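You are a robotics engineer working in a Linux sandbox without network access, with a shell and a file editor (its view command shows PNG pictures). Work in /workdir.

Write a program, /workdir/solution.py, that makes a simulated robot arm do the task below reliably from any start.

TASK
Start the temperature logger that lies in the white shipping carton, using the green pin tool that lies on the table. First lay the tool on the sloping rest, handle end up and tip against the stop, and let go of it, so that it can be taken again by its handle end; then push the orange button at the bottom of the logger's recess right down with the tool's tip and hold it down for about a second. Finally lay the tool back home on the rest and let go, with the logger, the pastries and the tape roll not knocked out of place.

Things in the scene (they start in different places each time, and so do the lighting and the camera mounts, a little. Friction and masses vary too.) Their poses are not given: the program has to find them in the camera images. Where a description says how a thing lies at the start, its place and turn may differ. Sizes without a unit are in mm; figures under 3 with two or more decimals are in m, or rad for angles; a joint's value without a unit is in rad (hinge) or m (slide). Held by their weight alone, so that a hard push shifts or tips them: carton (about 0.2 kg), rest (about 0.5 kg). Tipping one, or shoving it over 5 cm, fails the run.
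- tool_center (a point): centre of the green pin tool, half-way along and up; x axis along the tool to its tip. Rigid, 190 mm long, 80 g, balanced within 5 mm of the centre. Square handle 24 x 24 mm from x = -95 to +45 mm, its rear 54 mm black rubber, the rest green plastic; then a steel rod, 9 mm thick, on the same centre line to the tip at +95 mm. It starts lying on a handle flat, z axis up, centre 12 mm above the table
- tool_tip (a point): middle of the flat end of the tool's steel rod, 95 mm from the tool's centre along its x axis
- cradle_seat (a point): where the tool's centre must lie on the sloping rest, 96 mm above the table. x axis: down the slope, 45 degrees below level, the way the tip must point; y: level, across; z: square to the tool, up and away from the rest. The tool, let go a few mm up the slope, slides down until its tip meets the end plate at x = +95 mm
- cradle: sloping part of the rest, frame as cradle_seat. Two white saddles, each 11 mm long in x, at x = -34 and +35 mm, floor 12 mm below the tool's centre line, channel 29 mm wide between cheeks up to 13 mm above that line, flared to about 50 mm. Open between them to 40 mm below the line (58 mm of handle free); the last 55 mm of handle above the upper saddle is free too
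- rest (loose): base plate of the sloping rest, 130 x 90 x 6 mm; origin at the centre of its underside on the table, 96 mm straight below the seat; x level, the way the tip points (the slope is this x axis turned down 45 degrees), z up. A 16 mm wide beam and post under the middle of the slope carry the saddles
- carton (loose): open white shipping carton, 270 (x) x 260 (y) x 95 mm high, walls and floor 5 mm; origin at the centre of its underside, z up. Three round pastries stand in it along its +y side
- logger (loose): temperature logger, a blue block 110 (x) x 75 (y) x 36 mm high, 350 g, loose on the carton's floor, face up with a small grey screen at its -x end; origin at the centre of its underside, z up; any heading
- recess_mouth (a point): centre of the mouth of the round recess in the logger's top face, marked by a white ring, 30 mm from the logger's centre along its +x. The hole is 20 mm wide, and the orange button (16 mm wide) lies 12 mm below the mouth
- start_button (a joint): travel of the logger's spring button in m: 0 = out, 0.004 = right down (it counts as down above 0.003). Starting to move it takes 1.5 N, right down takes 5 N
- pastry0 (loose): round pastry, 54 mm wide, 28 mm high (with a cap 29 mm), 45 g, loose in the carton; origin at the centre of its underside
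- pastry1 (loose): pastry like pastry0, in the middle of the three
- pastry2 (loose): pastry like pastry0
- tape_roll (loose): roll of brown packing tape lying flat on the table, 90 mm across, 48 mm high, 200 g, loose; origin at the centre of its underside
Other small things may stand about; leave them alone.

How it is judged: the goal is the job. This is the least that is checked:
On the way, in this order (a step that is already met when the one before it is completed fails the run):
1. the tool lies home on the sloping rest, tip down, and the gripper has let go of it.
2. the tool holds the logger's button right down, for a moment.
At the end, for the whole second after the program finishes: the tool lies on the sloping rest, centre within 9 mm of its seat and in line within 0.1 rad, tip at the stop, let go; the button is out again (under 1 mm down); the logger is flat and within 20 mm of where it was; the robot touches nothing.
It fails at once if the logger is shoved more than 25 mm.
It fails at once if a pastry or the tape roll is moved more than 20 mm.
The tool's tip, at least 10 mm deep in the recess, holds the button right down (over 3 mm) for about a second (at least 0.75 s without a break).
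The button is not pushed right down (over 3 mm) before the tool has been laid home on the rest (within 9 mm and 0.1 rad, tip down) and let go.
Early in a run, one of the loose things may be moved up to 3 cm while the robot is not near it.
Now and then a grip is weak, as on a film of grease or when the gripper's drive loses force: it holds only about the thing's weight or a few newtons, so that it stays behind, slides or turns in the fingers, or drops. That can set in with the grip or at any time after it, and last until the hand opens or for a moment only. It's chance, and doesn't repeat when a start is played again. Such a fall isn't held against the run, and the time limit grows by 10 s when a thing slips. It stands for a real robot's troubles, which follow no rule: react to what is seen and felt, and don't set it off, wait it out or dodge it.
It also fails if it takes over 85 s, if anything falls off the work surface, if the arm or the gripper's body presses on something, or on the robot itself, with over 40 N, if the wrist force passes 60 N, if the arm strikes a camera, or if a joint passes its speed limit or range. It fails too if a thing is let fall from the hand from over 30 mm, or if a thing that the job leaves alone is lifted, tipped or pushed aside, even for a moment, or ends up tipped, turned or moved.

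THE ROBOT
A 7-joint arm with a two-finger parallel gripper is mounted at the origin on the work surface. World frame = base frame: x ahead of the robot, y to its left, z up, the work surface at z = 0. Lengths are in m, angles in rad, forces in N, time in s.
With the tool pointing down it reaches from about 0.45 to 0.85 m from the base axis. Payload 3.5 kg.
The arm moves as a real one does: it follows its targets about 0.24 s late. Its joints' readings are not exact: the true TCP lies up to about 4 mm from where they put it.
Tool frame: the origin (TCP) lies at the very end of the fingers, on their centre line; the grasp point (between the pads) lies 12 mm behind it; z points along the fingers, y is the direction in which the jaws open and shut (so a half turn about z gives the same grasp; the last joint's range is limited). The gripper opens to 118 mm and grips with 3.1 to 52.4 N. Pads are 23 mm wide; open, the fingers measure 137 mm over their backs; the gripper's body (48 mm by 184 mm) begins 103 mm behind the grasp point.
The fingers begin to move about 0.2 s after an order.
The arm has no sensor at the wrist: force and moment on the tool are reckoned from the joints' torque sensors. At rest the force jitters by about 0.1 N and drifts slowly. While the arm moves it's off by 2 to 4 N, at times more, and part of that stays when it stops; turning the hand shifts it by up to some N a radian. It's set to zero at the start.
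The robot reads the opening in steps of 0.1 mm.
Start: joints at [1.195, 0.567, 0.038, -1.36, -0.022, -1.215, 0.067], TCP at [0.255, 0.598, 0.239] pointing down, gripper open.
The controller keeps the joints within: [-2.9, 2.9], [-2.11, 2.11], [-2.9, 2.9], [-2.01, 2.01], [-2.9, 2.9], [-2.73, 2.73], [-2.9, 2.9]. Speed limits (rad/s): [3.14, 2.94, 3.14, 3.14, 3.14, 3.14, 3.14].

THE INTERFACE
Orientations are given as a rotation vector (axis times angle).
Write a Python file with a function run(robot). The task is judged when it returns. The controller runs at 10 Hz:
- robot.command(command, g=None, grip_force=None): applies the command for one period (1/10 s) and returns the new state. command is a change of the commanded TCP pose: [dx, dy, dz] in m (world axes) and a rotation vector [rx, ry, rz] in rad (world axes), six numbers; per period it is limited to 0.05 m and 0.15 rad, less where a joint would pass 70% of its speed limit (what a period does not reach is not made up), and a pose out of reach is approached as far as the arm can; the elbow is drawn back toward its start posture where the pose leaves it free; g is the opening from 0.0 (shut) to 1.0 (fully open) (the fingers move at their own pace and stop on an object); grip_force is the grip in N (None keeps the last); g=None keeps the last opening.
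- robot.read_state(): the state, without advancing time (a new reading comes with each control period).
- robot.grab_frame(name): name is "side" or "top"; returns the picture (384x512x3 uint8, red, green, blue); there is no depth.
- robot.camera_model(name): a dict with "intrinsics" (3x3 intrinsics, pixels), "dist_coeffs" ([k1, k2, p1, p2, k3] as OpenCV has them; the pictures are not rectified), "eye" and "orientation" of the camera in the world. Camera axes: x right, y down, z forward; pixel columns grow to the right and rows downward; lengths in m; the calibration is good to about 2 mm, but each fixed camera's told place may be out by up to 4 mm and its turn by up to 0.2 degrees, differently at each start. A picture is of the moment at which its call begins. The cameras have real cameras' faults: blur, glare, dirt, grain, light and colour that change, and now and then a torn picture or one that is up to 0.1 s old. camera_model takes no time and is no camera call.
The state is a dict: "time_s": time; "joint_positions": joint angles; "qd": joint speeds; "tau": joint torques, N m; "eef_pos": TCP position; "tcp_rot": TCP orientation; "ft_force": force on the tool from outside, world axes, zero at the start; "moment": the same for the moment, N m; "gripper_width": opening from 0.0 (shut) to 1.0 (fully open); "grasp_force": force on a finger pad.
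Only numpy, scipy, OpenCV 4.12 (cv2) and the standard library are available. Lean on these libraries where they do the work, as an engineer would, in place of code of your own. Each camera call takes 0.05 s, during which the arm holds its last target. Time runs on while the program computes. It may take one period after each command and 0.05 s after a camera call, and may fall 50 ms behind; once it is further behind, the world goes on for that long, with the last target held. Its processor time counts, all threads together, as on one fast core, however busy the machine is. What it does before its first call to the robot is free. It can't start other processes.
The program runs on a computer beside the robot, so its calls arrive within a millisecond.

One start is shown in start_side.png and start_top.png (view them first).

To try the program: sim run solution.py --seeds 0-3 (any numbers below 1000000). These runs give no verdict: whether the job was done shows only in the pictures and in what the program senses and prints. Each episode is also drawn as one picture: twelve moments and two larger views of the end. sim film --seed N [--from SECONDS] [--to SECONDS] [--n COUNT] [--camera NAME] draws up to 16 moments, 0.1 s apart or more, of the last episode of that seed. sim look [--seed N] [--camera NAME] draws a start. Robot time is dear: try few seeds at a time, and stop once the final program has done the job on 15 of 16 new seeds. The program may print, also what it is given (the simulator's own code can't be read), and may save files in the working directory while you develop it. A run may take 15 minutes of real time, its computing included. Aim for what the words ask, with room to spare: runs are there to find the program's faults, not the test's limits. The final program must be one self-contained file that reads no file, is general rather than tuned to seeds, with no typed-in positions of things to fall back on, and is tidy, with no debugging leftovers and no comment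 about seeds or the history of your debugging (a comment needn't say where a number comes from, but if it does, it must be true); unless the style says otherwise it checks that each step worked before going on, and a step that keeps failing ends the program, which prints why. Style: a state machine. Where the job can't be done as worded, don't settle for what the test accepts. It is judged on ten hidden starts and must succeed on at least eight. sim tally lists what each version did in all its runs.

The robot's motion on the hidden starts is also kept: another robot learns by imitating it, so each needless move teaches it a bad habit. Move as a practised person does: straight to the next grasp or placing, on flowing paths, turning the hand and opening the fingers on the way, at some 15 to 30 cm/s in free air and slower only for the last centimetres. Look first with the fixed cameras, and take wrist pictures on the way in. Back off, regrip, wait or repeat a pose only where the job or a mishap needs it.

View /workdir/start_side.png

View /workdir/start_top.png

```bash
cd /workdir; ls -la; sim --help; nproc; python3 -c "import cv2,scipy,numpy;print(cv2.__version__,scipy.__version__,numpy.__version__)"; python3 -c "import matplotlib"
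```

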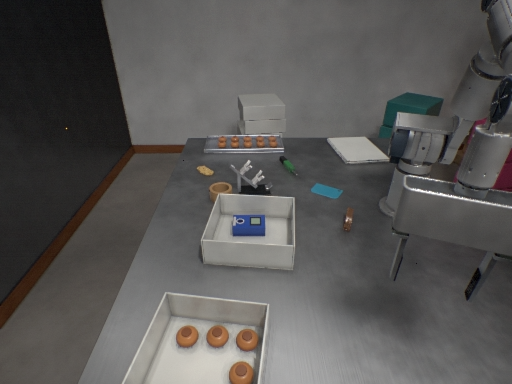

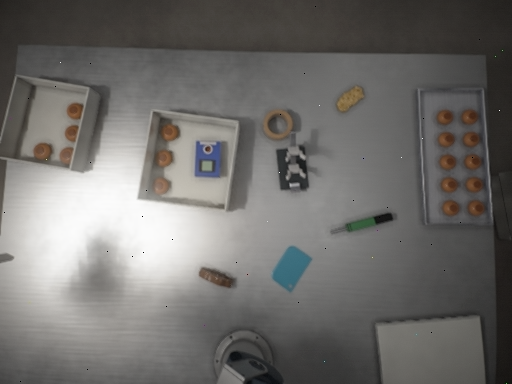

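```text
total 440
drwxr-xr-x  3 agent agent   4096 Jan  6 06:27 .
drwxr-xr-x 23 root  root    4096 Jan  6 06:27 ..
drwxr-xr-x  2 agent agent   4096 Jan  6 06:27 pics
-rw-r--r--  1 agent agent 236580 Jan  1  1970 start_side.png
-rw-r--r--  1 agent agent 200549 Jan  1  1970 start_top.png
usage: sim [-h] {run,look,film,tally} ...

positional arguments:
  {run,look,film,tally}

options:
  -h, --help            show this help message and exit
4
4.12.0 1.16.1 2.3.5
Traceback (most recent call last):
  File "<string>", line 1, in <module>
    import matplotlib
ModuleNotFoundError: No module named 'matplotlib'
```

```bash
cd /workdir; for c in run look film tally; do sim $c --help; done; ls pics; sim tally
```

```text
usage: sim run [-h] [--seeds SEEDS] [--film] program

positional arguments:
  program

options:
  -h, --help     show this help message and exit
  --seeds SEEDS
  --film
usage: sim look [-h] [--seed SEED] [--camera CAMERA]

options:
  -h, --help       show this help message and exit
  --seed SEED
  --camera CAMERA
usage: sim film [-h] [--seed SEED] [--from START] [--to STOP] [--n N]
                [--camera CAMERA]

options:
  -h, --help       show this help message and exit
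  --seed SEED
  --from START
  --to STOP
  --n N
  --camera CAMERA
usage: sim tally [-h] [program]

positional arguments:
  program

options:
  -h, --help  show this help message and exit
no runs yet
```

```bash
cd /workdir; mkdir -p data; cat > probe.py <<'E'
import numpy as np, pickle, os, time
def run(robot):
    d={'state':robot.read_state()}
    for n in ('top','side'):
        d[n+'_m']=robot.camera_model(n)
        d[n]=[robot.grab_frame(n) for _ in range(6)]
    k=len(os.listdir('/workdir/data'))
    print(d['state'],d['top_m'],d['side_m'])
    pickle.dump(d,open('/workdir/data/p_%d.pkl'%int(abs(d['top_m']['eye'][0]*1e7)%100000),'wb'))
    print(int(abs(d['top_m']['eye'][0]*1e7)%100000))
E
time sim run probe.py --seeds 0-3; ls data pics; sim look --seed 4; sim look --seed 5 --camera top
```

```text
seed 0: ran (1.9 s)
  peaks (forces smoothed over 0.04 s; joint_speed as a share of its limit): {'wrist_N': 0.11, 'joint_speed': 0.0}
  printed:
    {'time_s': 0.0, 'joint_positions': array([ 1.19479644,  0.56743992,  0.03861207, -1.36060751, -0.02201429,
           -1.21530614,  0.06700606]), 'qd': array([-3.27368555e-03, -1.29696619e-03, -2.72898236e-03,  7.03774302e-05,
            1.61665123e-03,  5.38683163e-03,  3.73438377e-04]), 'tau': array([-6.73609807e-03, -5.49344167e+01, -1.69127353e+00,  1.18085372e+01,
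           -5.75860138e-01, -1.32905848e-02,  6.91820958e-03]), 'eef_pos': array([0.25464339, 0.59773906, 0.23776127]), 'tcp_rot': array([ 2.62027839e+00,  1.73183137e+00, -1.79350747e-03]), 'ft_force': array([0., 0., 0.]), 'moment': array([-0.00174803, -0.00113069, -0.00262931]), 'grasp_force': 0.0, 'gripper_width': 0.9995929443690639} {'intrinsics': array([[393.92,   0.  , 254.78],
           [  0.  , 393.92, 160.3 ],
           [  0.  ,   0.  ,   1.  ]]), 'dist_coeffs': array([ 0.16, -0.22,  0.  ,  0.  ,  0.  ]), 'eye': array([ 0.43654313, -0.0135661 ,  1.21560225]), 'orientation': array([-2.15242917,  2.16491165, -0.13635004])} {'intrinsics': array([[314.256,   0.   , 257.388],
           [  0.   , 313.776, 194.5  ],
           [  0.   ,   0.   ,   1.   ]]), 'dist_coeffs': array([-0.05363,  0.0599 ,  0.00045,  0.00134, -0.0205 ]), 'eye': array([0.5781995 , 0.98489698, 0.64160739]), 'orientation': array([ 0.02812771, -2.70199621,  1.58575577])}
    65431
seed 1: ran (1.9 s)
  peaks (forces smoothed over 0.04 s; joint_speed as a share of its limit): {'wrist_N': 0.11, 'joint_speed': 0.0}
  printed:
    {'time_s': 0.0, 'joint_positions': array([ 1.19480033,  0.56744348,  0.03860665, -1.36061138, -0.02201319,
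           -1.21529585,  0.06699837]), 'qd': array([-2.79831741e-03, -8.97013203e-05,  3.47311827e-03,  2.88263203e-03,
            2.02471044e-03,  2.91929987e-03,  1.30477121e-03]), 'tau': array([-5.73007518e-03, -5.49269310e+01, -1.68767484e+00,  1.18174481e+01,
           -5.69191912e-01, -1.04155263e-02,  6.80100262e-03]), 'eef_pos': array([0.25464389, 0.59774   , 0.23775777]), 'tcp_rot': array([ 2.62027284e+00,  1.73184031e+00, -1.78846450e-03]), 'ft_force': array([0., 0., 0.]), 'moment': array([ 0.00259463, -0.0059364 ,  0.00175634]), 'grasp_force': 0.0, 'gripper_width': 0.9995929443690639} {'intrinsics': array([[393.92,   0.  , 254.78],
           [  0.  , 393.92, 160.3 ],
           [  0.  ,   0.  ,   1.  ]]), 'dist_coeffs': array([ 0.16, -0.22,  0.  ,  0.  ,  0.  ]), 'eye': array([ 0.42151066, -0.00374852,  1.23824963]), 'orientation': array([-2.13049246,  2.17404578, -0.14221086])} {'intrinsics': array([[314.256,   0.   , 257.388],
           [  0.   , 313.776, 194.5  ],
           [  0.   ,   0.   ,   1.   ]]), 'dist_coeffs': array([-0.05363,  0.0599 ,  0.00045,  0.00134, -0.0205 ]), 'eye': array([0.5777104 , 0.99943379, 0.65578538]), 'orientation': array([ 0.03371174,  2.70754191, -1.57156945])}
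    15106
seed 2: ran (1.9 s)
  peaks (forces smoothed over 0.04 s; joint_speed as a share of its limit): {'wrist_N': 0.11, 'joint_speed': 0.0}
  printed:
    {'time_s': 0.0, 'joint_positions': array([ 1.19480556,  0.56744362,  0.03860915, -1.36060787, -0.02201742,
           -1.21529273,  0.06700096]), 'qd': array([ 0.00200355,  0.00120732,  0.0019114 , -0.00229955,  0.00162341,
            0.0012606 ,  0.0002999 ]), 'tau': array([-6.87114415e-03, -5.49338020e+01, -1.69886291e+00,  1.18084555e+01,
           -5.73809332e-01, -1.27825366e-02, -1.17882959e-03]), 'eef_pos': array([0.25464173, 0.59774424, 0.23775902]), 'tcp_rot': array([ 2.62026907e+00,  1.73184940e+00, -1.77776241e-03]), 'ft_force': array([0., 0., 0.]), 'moment': array([ 0.00065345,  0.00340909, -0.00185672]), 'grasp_force': 0.0, 'gripper_width': 0.9995929443690639} {'intrinsics': array([[393.92,   0.  , 254.78],
           [  0.  , 393.92, 160.3 ],
           [  0.  ,   0.  ,   1.  ]]), 'dist_coeffs': array([ 0.16, -0.22,  0.  ,  0.  ,  0.  ]), 'eye': array([0.43118677, 0.01416325, 1.24132454]), 'orientation': array([-2.18568512,  2.1497613 , -0.16643079])} {'intrinsics': array([[314.256,   0.   , 257.388],
           [  0.   , 313.776, 194.5  ],
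           [  0.   ,   0.   ,   1.   ]]), 'dist_coeffs': array([-0.05363,  0.0599 ,  0.00045,  0.00134, -0.0205 ]), 'eye': array([0.57343055, 1.00213294, 0.67718829]), 'orientation': array([-0.0316948 ,  2.71790538, -1.56205616])}
    11867
seed 3: ran (1.9 s)
  peaks (forces smoothed over 0.04 s; joint_speed as a share of its limit): {'wrist_N': 0.11, 'joint_speed': 0.0}
  printed:
    {'time_s': 0.0, 'joint_positions': array([ 1.19480179,  0.56744292,  0.03860527, -1.36060832, -0.02200796,
           -1.2152979 ,  0.06700219]), 'qd': array([ 3.06684685e-04,  1.84890543e-03, -6.78258519e-04, -1.54266336e-03,
            4.84686399e-05, -1.52618687e-03, -1.24026399e-04]), 'tau': array([ 7.28859283e-04, -5.49306054e+01, -1.69495468e+00,  1.18016191e+01,
           -5.74003948e-01, -8.43761029e-03,  8.36331394e-03]), 'eef_pos': array([0.2546424 , 0.59774118, 0.23775912]), 'tcp_rot': array([ 2.62028104e+00,  1.73183554e+00, -1.79044271e-03]), 'ft_force': array([0., 0., 0.]), 'moment': array([-0.00172684, -0.00240062, -0.00367097]), 'grasp_force': 0.0, 'gripper_width': 0.9995929443690639} {'intrinsics': array([[393.92,   0.  , 254.78],
           [  0.  , 393.92, 160.3 ],
           [  0.  ,   0.  ,   1.  ]]), 'dist_coeffs': array([ 0.16, -0.22,  0.  ,  0.  ,  0.  ]), 'eye': array([ 0.44444921, -0.00275951,  1.24265679]), 'orientation': array([-2.19094991,  2.14152611, -0.09517322])} {'intrinsics': array([[314.256,   0.   , 257.388],
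           [  0.   , 313.776, 194.5  ],
           [  0.   ,   0.   ,   1.   ]]), 'dist_coeffs': array([-0.05363,  0.0599 ,  0.00045,  0.00134, -0.0205 ]), 'eye': array([0.5577906 , 1.00683409, 0.64135957]), 'orientation': array([ 0.02012653, -2.68803383,  1.62238287])}
    44492
4 run
data:
p_11867.pkl
p_15106.pkl
p_44492.pkl
p_65431.pkl

pics:
picture: /workdir/pics/look_1.png
picture: /workdir/pics/look_2.png

real	0m19.146s
user	0m0.023s
sys	0m0.012s
```

```bash
cd /workdir; cat > v.py <<'E'
import pickle,cv2,numpy as np
ids=[65431,15106,11867,44492]
rows=[]
for i in ids:
    d=pickle.load(open(f'data/p_{i}.pkl','rb'))
    rows.append(np.hstack([d['top'][0],np.median(d['top'],0).astype('uint8'),d['side'][0]]))
cv2.imwrite('a.png',np.vstack(rows)[...,::-1])
E
python3 v.py
```

View /workdir/a.png

View /workdir/pics/look_1.png

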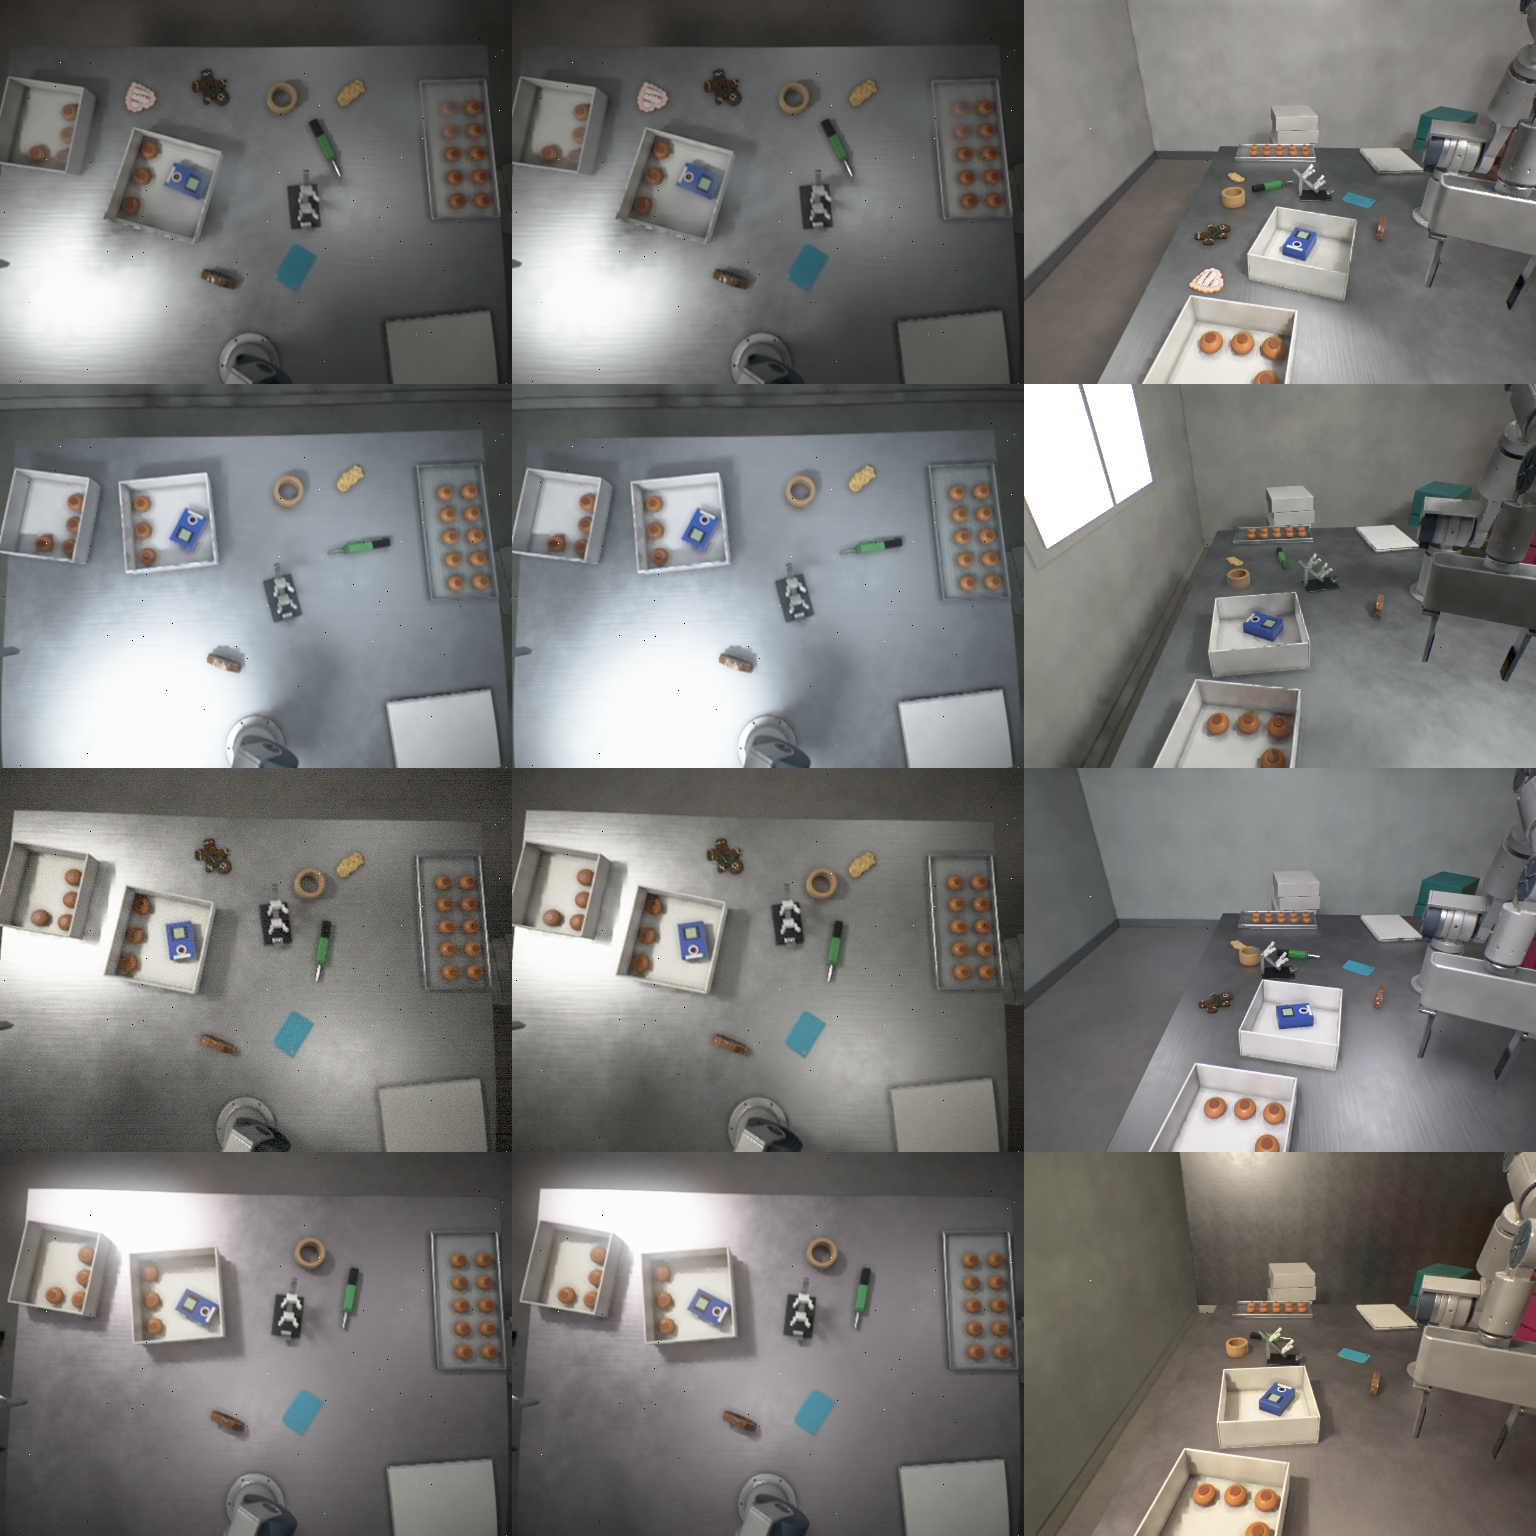

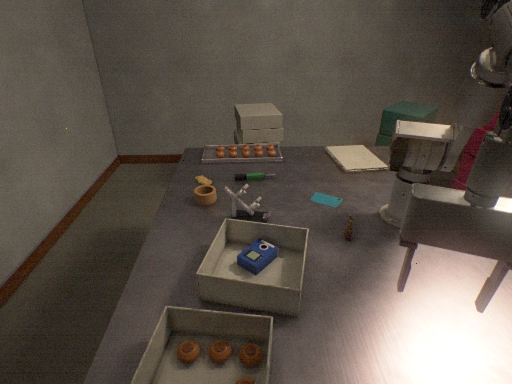

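```bash
cd /workdir; cat > v.py <<'E'
import pickle,cv2,numpy as np
ids=[65431,15106,11867,44492]
C=[[(305,200),(187,181),(325,148),(292,184),(276,243)],[(282,210),(188,145),(360,162),(296,189),(239,243)],[(276,150),(181,173),(323,183),(253,192),(271,248)],[(289,160),(198,155),(350,146),(257,195),(253,247)]]
rows=[]
for i,c in zip(ids,C):
    d=pickle.load(open(f'data/p_{i}.pkl','rb'))
    r=[]
    for k,(u,v) in enumerate(c):
        im=np.mean(d['top' if k<3 else 'side'],0).astype('uint8')
        h=40 if k<3 else 28
        r.append(cv2.resize(im[v-h:v+h,u-h:u+h],(400,400),interpolation=cv2.INTER_CUBIC))
    rows.append(np.hstack(r))
cv2.imwrite('a.png',np.vstack(rows)[...,::-1])
E
python3 v.py
```

View /workdir/a.png

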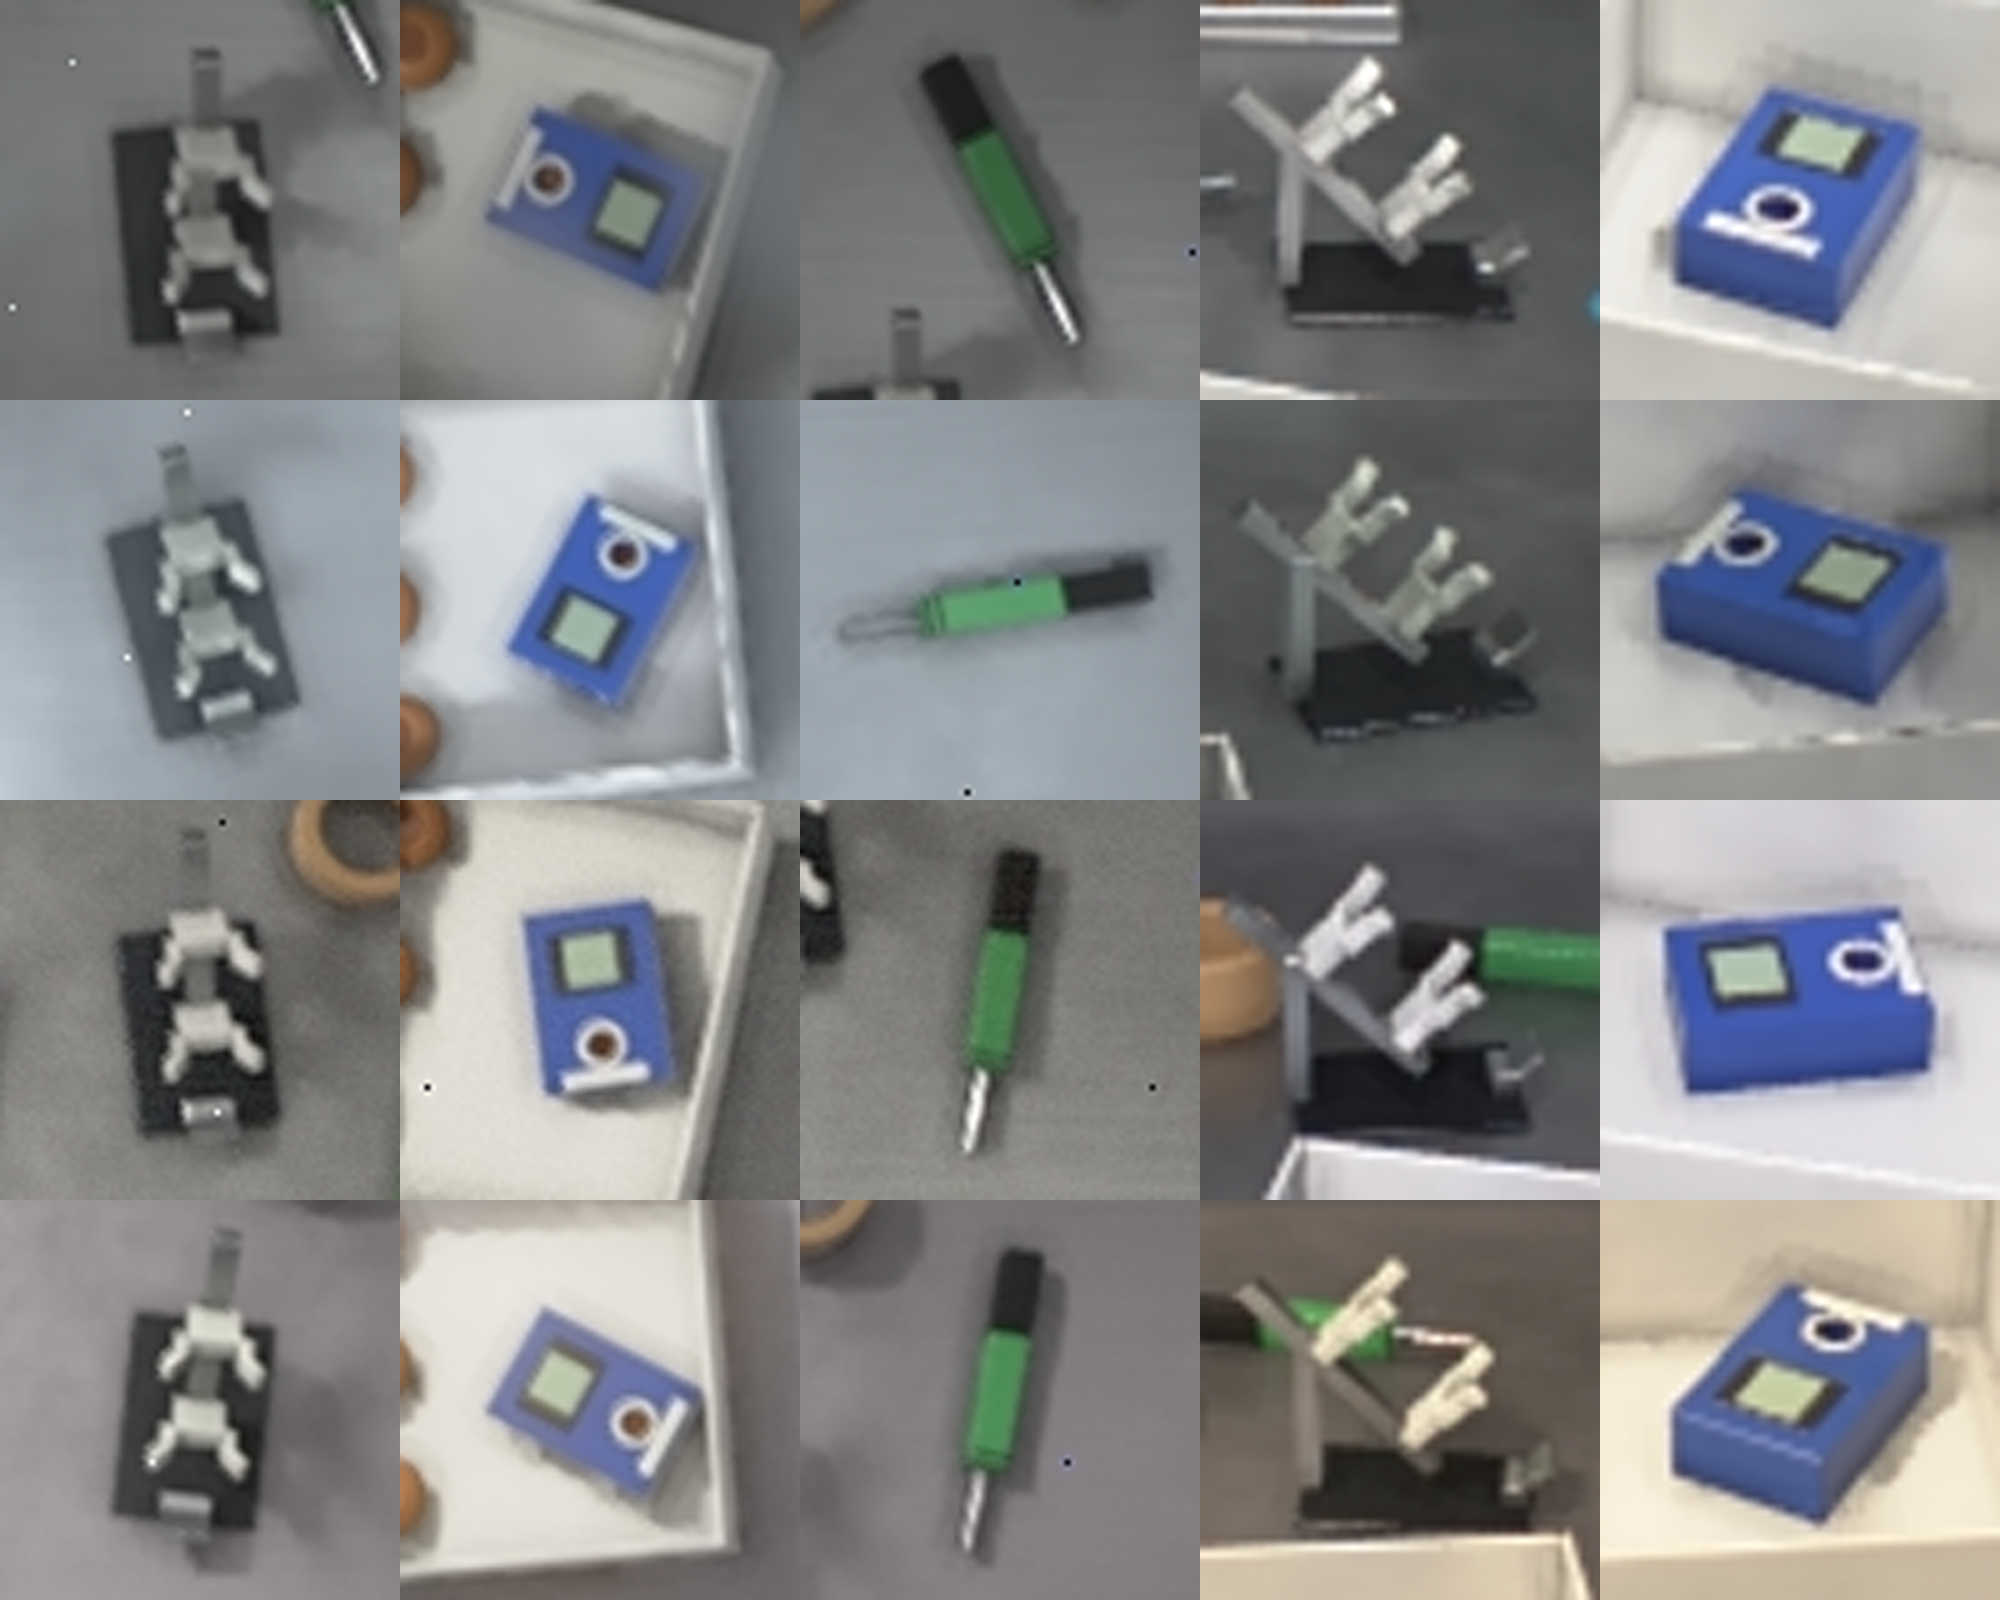

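```bash
cd /workdir; cat > probe.py <<'E'
import numpy as np, pickle, os, time
def run(robot):
    d={'state':robot.read_state()}
    for n in ('top','side'):
        d[n+'_m']=robot.camera_model(n)
        d[n]=[robot.grab_frame(n) for _ in range(3)]
    i=int(abs(d['top_m']['eye'][0]*1e7)%100000)
    pickle.dump(d,open('/workdir/data/p_%d.pkl'%i,'wb'))
    print('id',i)
E
sim run probe.py --seeds 4-19 | grep -E "^seed|id"
cat > probe2.py <<'E'
import numpy as np, pickle
from scipy.spatial.transform import Rotation as R
def run(robot):
    s=robot.read_state(); L=[]; F=[]
    p=s['eef_pos'].copy(); r=R.from_rotvec(s['tcp_rot'])
    def down(yaw,tx,ty): return R.from_rotvec([tx,ty,0])*R.from_euler('z',yaw)*R.from_euler('x',np.pi)
    for P,Q,n,g in [([.55,.2,.25],down(0.3,0,0),22,.5),([.5,-.1,.22],down(0,0,-.78),20,.3),([.65,-.1,.25],down(0,0,.6),25,.0),([.6,.2,.22],down(0.5,-.7,0),22,.4)]:
        P=np.array(P); dp=P-p; dr=(Q*r.inv()).as_rotvec()
        t=np.linspace(0,1,n+1); u=np.diff(t**3*(10-15*t+6*t*t))
        for k in list(u)+[0]*6:
            s=robot.command(np.r_[dp*k,dr*k],g=g); p=p+dp*k; r=R.from_rotvec(dr*k)*r
            L.append((s,p.copy(),r.as_rotvec(),g))
        F.append([robot.grab_frame('top'),robot.grab_frame('side')])
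    pickle.dump((L,F),open('/workdir/kin.pkl','wb'))
E
sim run probe2.py --seeds 0
```

```text
seed 4: ran (1.6 s)
    id 21565
seed 5: ran (1.6 s)
    id 4254
seed 6: ran (1.6 s)
    id 84764
seed 7: ran (1.6 s)
    id 88097
seed 8: ran (1.6 s)
    id 24692
seed 9: ran (1.6 s)
    id 95719
seed 10: ran (1.6 s)
    id 71273
seed 11: ran (1.6 s)
    id 85244
seed 12: ran (1.6 s)
    id 11139
seed 13: ran (1.6 s)
    id 47886
seed 14: ran (1.6 s)
    id 19204
seed 15: ran (1.6 s)
    id 67933
seed 16: ran (1.6 s)
    id 28489
seed 17: ran (1.6 s)
    id 96346
seed 18: ran (1.6 s)
    id 5731
seed 19: ran (1.6 s)
    id 30495
seed 0: ran (13.0 s)
  peaks (forces smoothed over 0.04 s; joint_speed as a share of its limit): {'wrist_N': 1.34, 'joint_speed': 0.68}
seed 0 drawn, picture: /workdir/pics/film_21_0.png
1 run
```

```bash
cd /workdir; cat > v.py <<'E'
import pickle,cv2,numpy as np
ids=[65431,15106,11867,44492,21565,4254,84764,88097,24692,95719,71273,85244,11139,47886,19204,67933,28489,96346,5731,30495]
ims=[pickle.load(open(f'data/p_{i}.pkl','rb'))['top'][0][30:330,60:480] for i in ids[4:]]
cv2.imwrite('a.png',np.vstack([np.hstack(ims[i:i+4]) for i in range(0,16,4)])[...,::-1])
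L,F=pickle.load(open('kin.pkl','rb'))
cv2.imwrite('b.png',np.vstack([np.hstack([f[k] for f in F]) for k in (0,1)])[...,::-1])
np.set_printoptions(precision=3,suppress=True,linewidth=200)
for s,p,r,g in L[::2]: print('%.1f'%s['time_s'],s['joint_positions'],s['eef_pos'],(s['eef_pos']-p)*1e3,s['ft_force'],'%.3f'%s['gripper_width'],round(s['grasp_force'],1))
E
python3 v.py
```

View /workdir/a.png

View /workdir/b.png

View /workdir/pics/film_21_0.png

```text
0.1 [ 1.195  0.567  0.039 -1.361 -0.022 -1.215  0.067] [0.255 0.598 0.238] [-0.263  0.355 -0.013] [ 0.025 -0.064  0.033] 1.000 0.0
0.3 [ 1.195  0.566  0.039 -1.361 -0.022 -1.215  0.067] [0.255 0.598 0.239] [-6.02   8.183  0.533] [-0.745 -1.675 -0.205] 0.878 0.0
0.5 [ 1.188  0.558  0.033 -1.374 -0.019 -1.21   0.067] [0.259 0.59  0.239] [-19.307  24.93    0.55 ] [-1.093  0.904 -1.197] 0.532 0.0
0.7 [ 1.16   0.536  0.009 -1.412 -0.005 -1.193  0.069] [0.278 0.567 0.24 ] [-31.937  43.55   -0.389] [-1.407  1.522 -1.289] 0.501 0.0
0.9 [ 1.111  0.504 -0.028 -1.466  0.014 -1.171  0.07 ] [0.309 0.526 0.241] [-43.722  61.061  -0.724] [ 0.26   1.939 -1.121] 0.500 0.0
1.1 [ 1.036  0.471 -0.075 -1.521  0.036 -1.15   0.066] [0.351 0.472 0.243] [-51.294  72.678  -0.748] [ 0.892  1.161 -1.165] 0.500 0.0
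1.3 [ 0.939  0.449 -0.125 -1.557  0.058 -1.138  0.053] [0.399 0.408 0.245] [-52.695  75.282  -0.613] [ 0.986  0.532 -0.355] 0.500 0.0
1.5 [ 0.827  0.444 -0.168 -1.566  0.079 -1.136  0.036] [0.447 0.343 0.247] [-47.552  68.045  -0.327] [ 2.852  1.275 -0.614] 0.500 0.0
1.7 [ 0.719  0.448 -0.198 -1.559  0.094 -1.137  0.022] [0.488 0.283 0.25 ] [-38.239  50.982   0.546] [ 2.647 -2.453 -0.383] 0.500 0.0
1.9 [ 0.63   0.464 -0.213 -1.533  0.104 -1.149  0.015] [0.52  0.239 0.251] [-24.395  30.507   1.006] [ 4.635 -3.673 -0.649] 0.500 0.0
2.1 [ 0.572  0.478 -0.214 -1.509  0.106 -1.161  0.015] [0.539 0.211 0.252] [-10.671  10.925   1.721] [ 3.441 -2.876 -1.577] 0.500 0.0
2.3 [ 0.543  0.486 -0.209 -1.495  0.106 -1.168  0.016] [0.548 0.201 0.251] [-2.301  0.852  1.213] [ 2.513 -1.814 -0.379] 0.500 0.0
2.5 [ 0.531  0.487 -0.192 -1.493  0.099 -1.169  0.022] [0.549 0.201 0.25 ] [-0.694  1.053  0.43 ] [ 3.812 -3.416 -1.849] 0.500 0.0
2.7 [ 0.522  0.487 -0.179 -1.493  0.091 -1.17   0.028] [0.55  0.201 0.25 ] [ 0.427  0.878 -0.385] [ 4.309 -3.53  -1.181] 0.500 0.0
3.0 [ 0.511  0.482 -0.163 -1.493  0.082 -1.17   0.035] [0.552 0.201 0.251] [1.865 1.449 1.101] [ 5.105 -3.073 -1.468] 0.500 0.0
3.2 [ 0.506  0.477 -0.156 -1.501  0.077 -1.169  0.038] [0.549 0.199 0.251] [0.63  7.119 1.816] [ 5.052 -3.578 -1.   ] 0.378 0.0
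3.4 [ 0.5    0.459 -0.155 -1.536  0.071 -1.13   0.039] [0.548 0.193 0.249] [ 3.399 23.561  2.469] [ 3.994 -2.091  0.185] 0.301 0.0
3.6 [ 0.494  0.415 -0.169 -1.618  0.064 -1.037  0.036] [0.545 0.174 0.247] [ 6.323 44.835  3.873] [ 4.736 -3.506 -1.326] 0.300 0.0
3.8 [ 0.485  0.347 -0.208 -1.747  0.057 -0.88   0.022] [0.54  0.137 0.243] [ 9.878 59.444  5.591] [ 5.055 -3.099  1.4  ] 0.300 0.0
4.0 [ 0.47   0.274 -0.268 -1.902  0.062 -0.675 -0.023] [0.533 0.088 0.239] [12.225 66.324  6.775] [ 4.597 -1.077  1.904] 0.300 0.0
4.2 [ 0.565  0.276 -0.496 -1.984  0.289 -0.533 -0.264] [0.519 0.046 0.23 ] [ 7.244 75.687  2.851] [ 5.443 -3.502  3.718] 0.300 0.0
4.4 [ 0.688  0.378 -0.79  -2.002  0.679 -0.543 -0.647] [0.499 0.013 0.21 ] [ -5.779  82.297 -13.229] [ 5.97  -4.475  2.627] 0.300 0.0
4.6 [ 0.736  0.616 -1.129 -2.006  1.09  -0.791 -1.026] [ 0.465 -0.018  0.181] [-36.638  74.026 -39.562] [ 5.109 -5.439  2.127] 0.300 0.0
4.8 [ 0.705  0.858 -1.381 -2.007  1.356 -1.066 -1.265] [ 0.465 -0.038  0.178] [-35.408  61.335 -41.84 ] [ 3.902 -4.743  1.403] 0.300 0.0
5.0 [ 0.676  0.918 -1.449 -2.007  1.439 -1.154 -1.344] [ 0.474 -0.045  0.185] [-26.31   54.895 -35.023] [ 3.484 -5.79   0.991] 0.300 0.0
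5.2 [ 0.669  0.93  -1.466 -2.007  1.461 -1.177 -1.364] [ 0.477 -0.047  0.188] [-23.03   53.471 -31.629] [ 3.131 -6.591  2.815] 0.300 0.0
5.4 [ 0.668  0.935 -1.471 -2.007  1.466 -1.182 -1.368] [ 0.478 -0.047  0.188] [-22.419  52.947 -31.518] [ 3.903 -5.717  2.36 ] 0.300 0.0
5.7 [ 0.667  0.937 -1.472 -2.007  1.467 -1.183 -1.369] [ 0.478 -0.047  0.188] [-22.376  52.519 -31.586] [ 3.988 -6.182  2.171] 0.300 0.0
5.9 [ 0.667  0.938 -1.473 -2.007  1.467 -1.185 -1.367] [ 0.477 -0.047  0.188] [-24.673  52.663 -32.308] [ 4.412 -6.57   2.589] 0.178 0.0
6.1 [ 0.663  0.947 -1.474 -1.985  1.446 -1.197 -1.337] [ 0.479 -0.047  0.188] [-29.251  52.812 -33.262] [ 4.14  -4.195  0.771] 0.004 0.0
6.3 [ 0.651  0.97  -1.474 -1.922  1.388 -1.235 -1.264] [ 0.486 -0.047  0.19 ] [-34.23   52.966 -34.002] [ 3.658 -4.747  1.786] 0.004 0.0
6.5 [ 0.622  1.005 -1.471 -1.809  1.292 -1.306 -1.146] [ 0.498 -0.049  0.195] [-39.853  50.597 -32.819] [ 3.133 -6.64   1.499] 0.004 0.0
6.7 [ 0.569  1.028 -1.414 -1.644  1.151 -1.395 -0.986] [ 0.514 -0.048  0.197] [-44.772  51.66  -34.895] [ 5.57  -4.982 -0.469] 0.004 0.0
6.9 [ 0.488  1.047 -1.309 -1.436  0.991 -1.52  -0.809] [ 0.533 -0.047  0.2  ] [-47.435  52.96  -36.086] [ 4.255 -6.604  1.878] 0.004 0.0
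7.1 [ 0.382  1.082 -1.175 -1.198  0.841 -1.691 -0.641] [ 0.555 -0.046  0.204] [-47.371  53.622 -36.732] [ 3.312 -4.916 -2.334] 0.004 0.0
7.3 [ 0.267  1.139 -1.027 -0.941  0.719 -1.893 -0.489] [ 0.577 -0.046  0.208] [-44.524  53.887 -36.744] [ 3.763 -8.122 -4.981] 0.004 0.0
7.5 [ 0.158  1.216 -0.877 -0.68   0.63  -2.108 -0.35 ] [ 0.597 -0.046  0.211] [-39.276  54.099 -36.266] [ 3.58  -4.501 -4.232] 0.004 0.0
7.7 [ 0.065  1.304 -0.735 -0.42   0.574 -2.316 -0.215] [ 0.613 -0.045  0.214] [-32.613  54.5   -35.435] [ 2.366 -5.382 -7.115] 0.004 0.0
7.9 [-0.012  1.401 -0.609 -0.151  0.564 -2.51  -0.063] [ 0.624 -0.045  0.216] [-25.391  54.851 -33.861] [ 2.083 -5.279 -6.236] 0.004 0.0
8.1 [-0.078  1.483 -0.676  0.062  0.763 -2.629  0.076] [ 0.628 -0.048  0.216] [-21.565  52.29  -33.543] [ 2.439 -4.249 -6.626] 0.004 0.0
8.3 [-0.11   1.512 -0.784  0.138  0.914 -2.662  0.13 ] [ 0.628 -0.051  0.218] [-21.998  49.348 -32.439] [ 0.981 -5.54  -5.945] 0.004 0.0
8.5 [-0.115  1.514 -0.821  0.148  0.96  -2.665  0.136] [ 0.628 -0.049  0.219] [-22.108  50.61  -31.027] [ 2.193 -5.794 -6.584] 0.004 0.0
8.7 [-0.115  1.514 -0.829  0.15   0.971 -2.665  0.136] [ 0.628 -0.049  0.219] [-22.059  51.462 -30.683] [ 1.537 -6.236 -6.872] 0.004 0.0
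9.0 [-0.115  1.514 -0.831  0.15   0.974 -2.665  0.134] [ 0.628 -0.049  0.219] [-21.749  49.523 -30.41 ] [ 1.302 -6.075 -6.691] 0.004 0.0
9.2 [-0.098  1.507 -0.822  0.102  0.909 -2.649  0.083] [ 0.626 -0.05   0.217] [-21.303  36.304 -31.792] [ 2.276 -7.024 -5.528] 0.313 0.0
9.4 [-0.035  1.472 -0.827 -0.023  0.808 -2.584 -0.024] [ 0.626 -0.037  0.215] [-17.74   24.026 -31.252] [ 0.973 -8.209 -7.249] 0.399 0.0
9.6 [ 0.066  1.428 -0.854 -0.178  0.702 -2.487 -0.129] [ 0.623 -0.013  0.212] [-14.365  10.021 -29.938] [ 2.283 -9.073 -6.415] 0.400 0.0
9.8 [ 0.196  1.38  -0.856 -0.329  0.586 -2.372 -0.188] [0.617 0.023 0.21 ] [-11.97   -1.625 -27.912] [ 3.939 -7.376 -5.428] 0.400 0.0
10.0 [ 0.341  1.337 -0.844 -0.456  0.476 -2.256 -0.199] [0.61  0.068 0.207] [-10.959  -7.77  -25.888] [ 2.042 -7.48  -7.265] 0.400 0.0
10.2 [ 0.484  1.307 -0.82  -0.546  0.376 -2.156 -0.173] [0.601 0.117 0.202] [-11.437  -6.023 -25.617] [ 1.69  -7.606 -7.819] 0.400 0.0
10.4 [ 0.608  1.293 -0.791 -0.599  0.285 -2.084 -0.126] [0.593 0.164 0.198] [-13.145   2.563 -26.276] [ 4.255 -6.025 -5.246] 0.400 0.0
10.6 [ 0.7    1.288 -0.756 -0.624  0.203 -2.039 -0.077] [0.587 0.203 0.194] [-15.721  16.24  -27.68 ] [ 3.312 -7.389 -5.288] 0.400 0.0
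10.8 [ 0.758  1.286 -0.715 -0.633  0.134 -2.016 -0.035] [0.582 0.23  0.191] [-18.517  31.515 -29.344] [ 3.731 -6.699 -5.489] 0.400 0.0
11.0 [ 0.784  1.277 -0.667 -0.642  0.078 -2.002 -0.003] [0.579 0.244 0.189] [-20.598  43.9   -30.706] [ 3.88  -6.399 -7.057] 0.400 0.0
11.2 [ 0.789  1.262 -0.618 -0.65   0.034 -1.997  0.02 ] [0.578 0.249 0.19 ] [-21.616  49.363 -30.311] [ 2.631 -7.341 -7.024] 0.400 0.0
11.4 [ 0.789  1.249 -0.573 -0.658 -0.002 -1.995  0.038] [0.577 0.253 0.19 ] [-22.835  52.882 -30.383] [ 2.83  -6.801 -5.924] 0.400 0.0
11.6 [ 0.784  1.237 -0.531 -0.666 -0.034 -1.995  0.055] [0.577 0.253 0.189] [-22.985  53.425 -30.513] [ 3.089 -6.095 -5.756] 0.400 0.0
```

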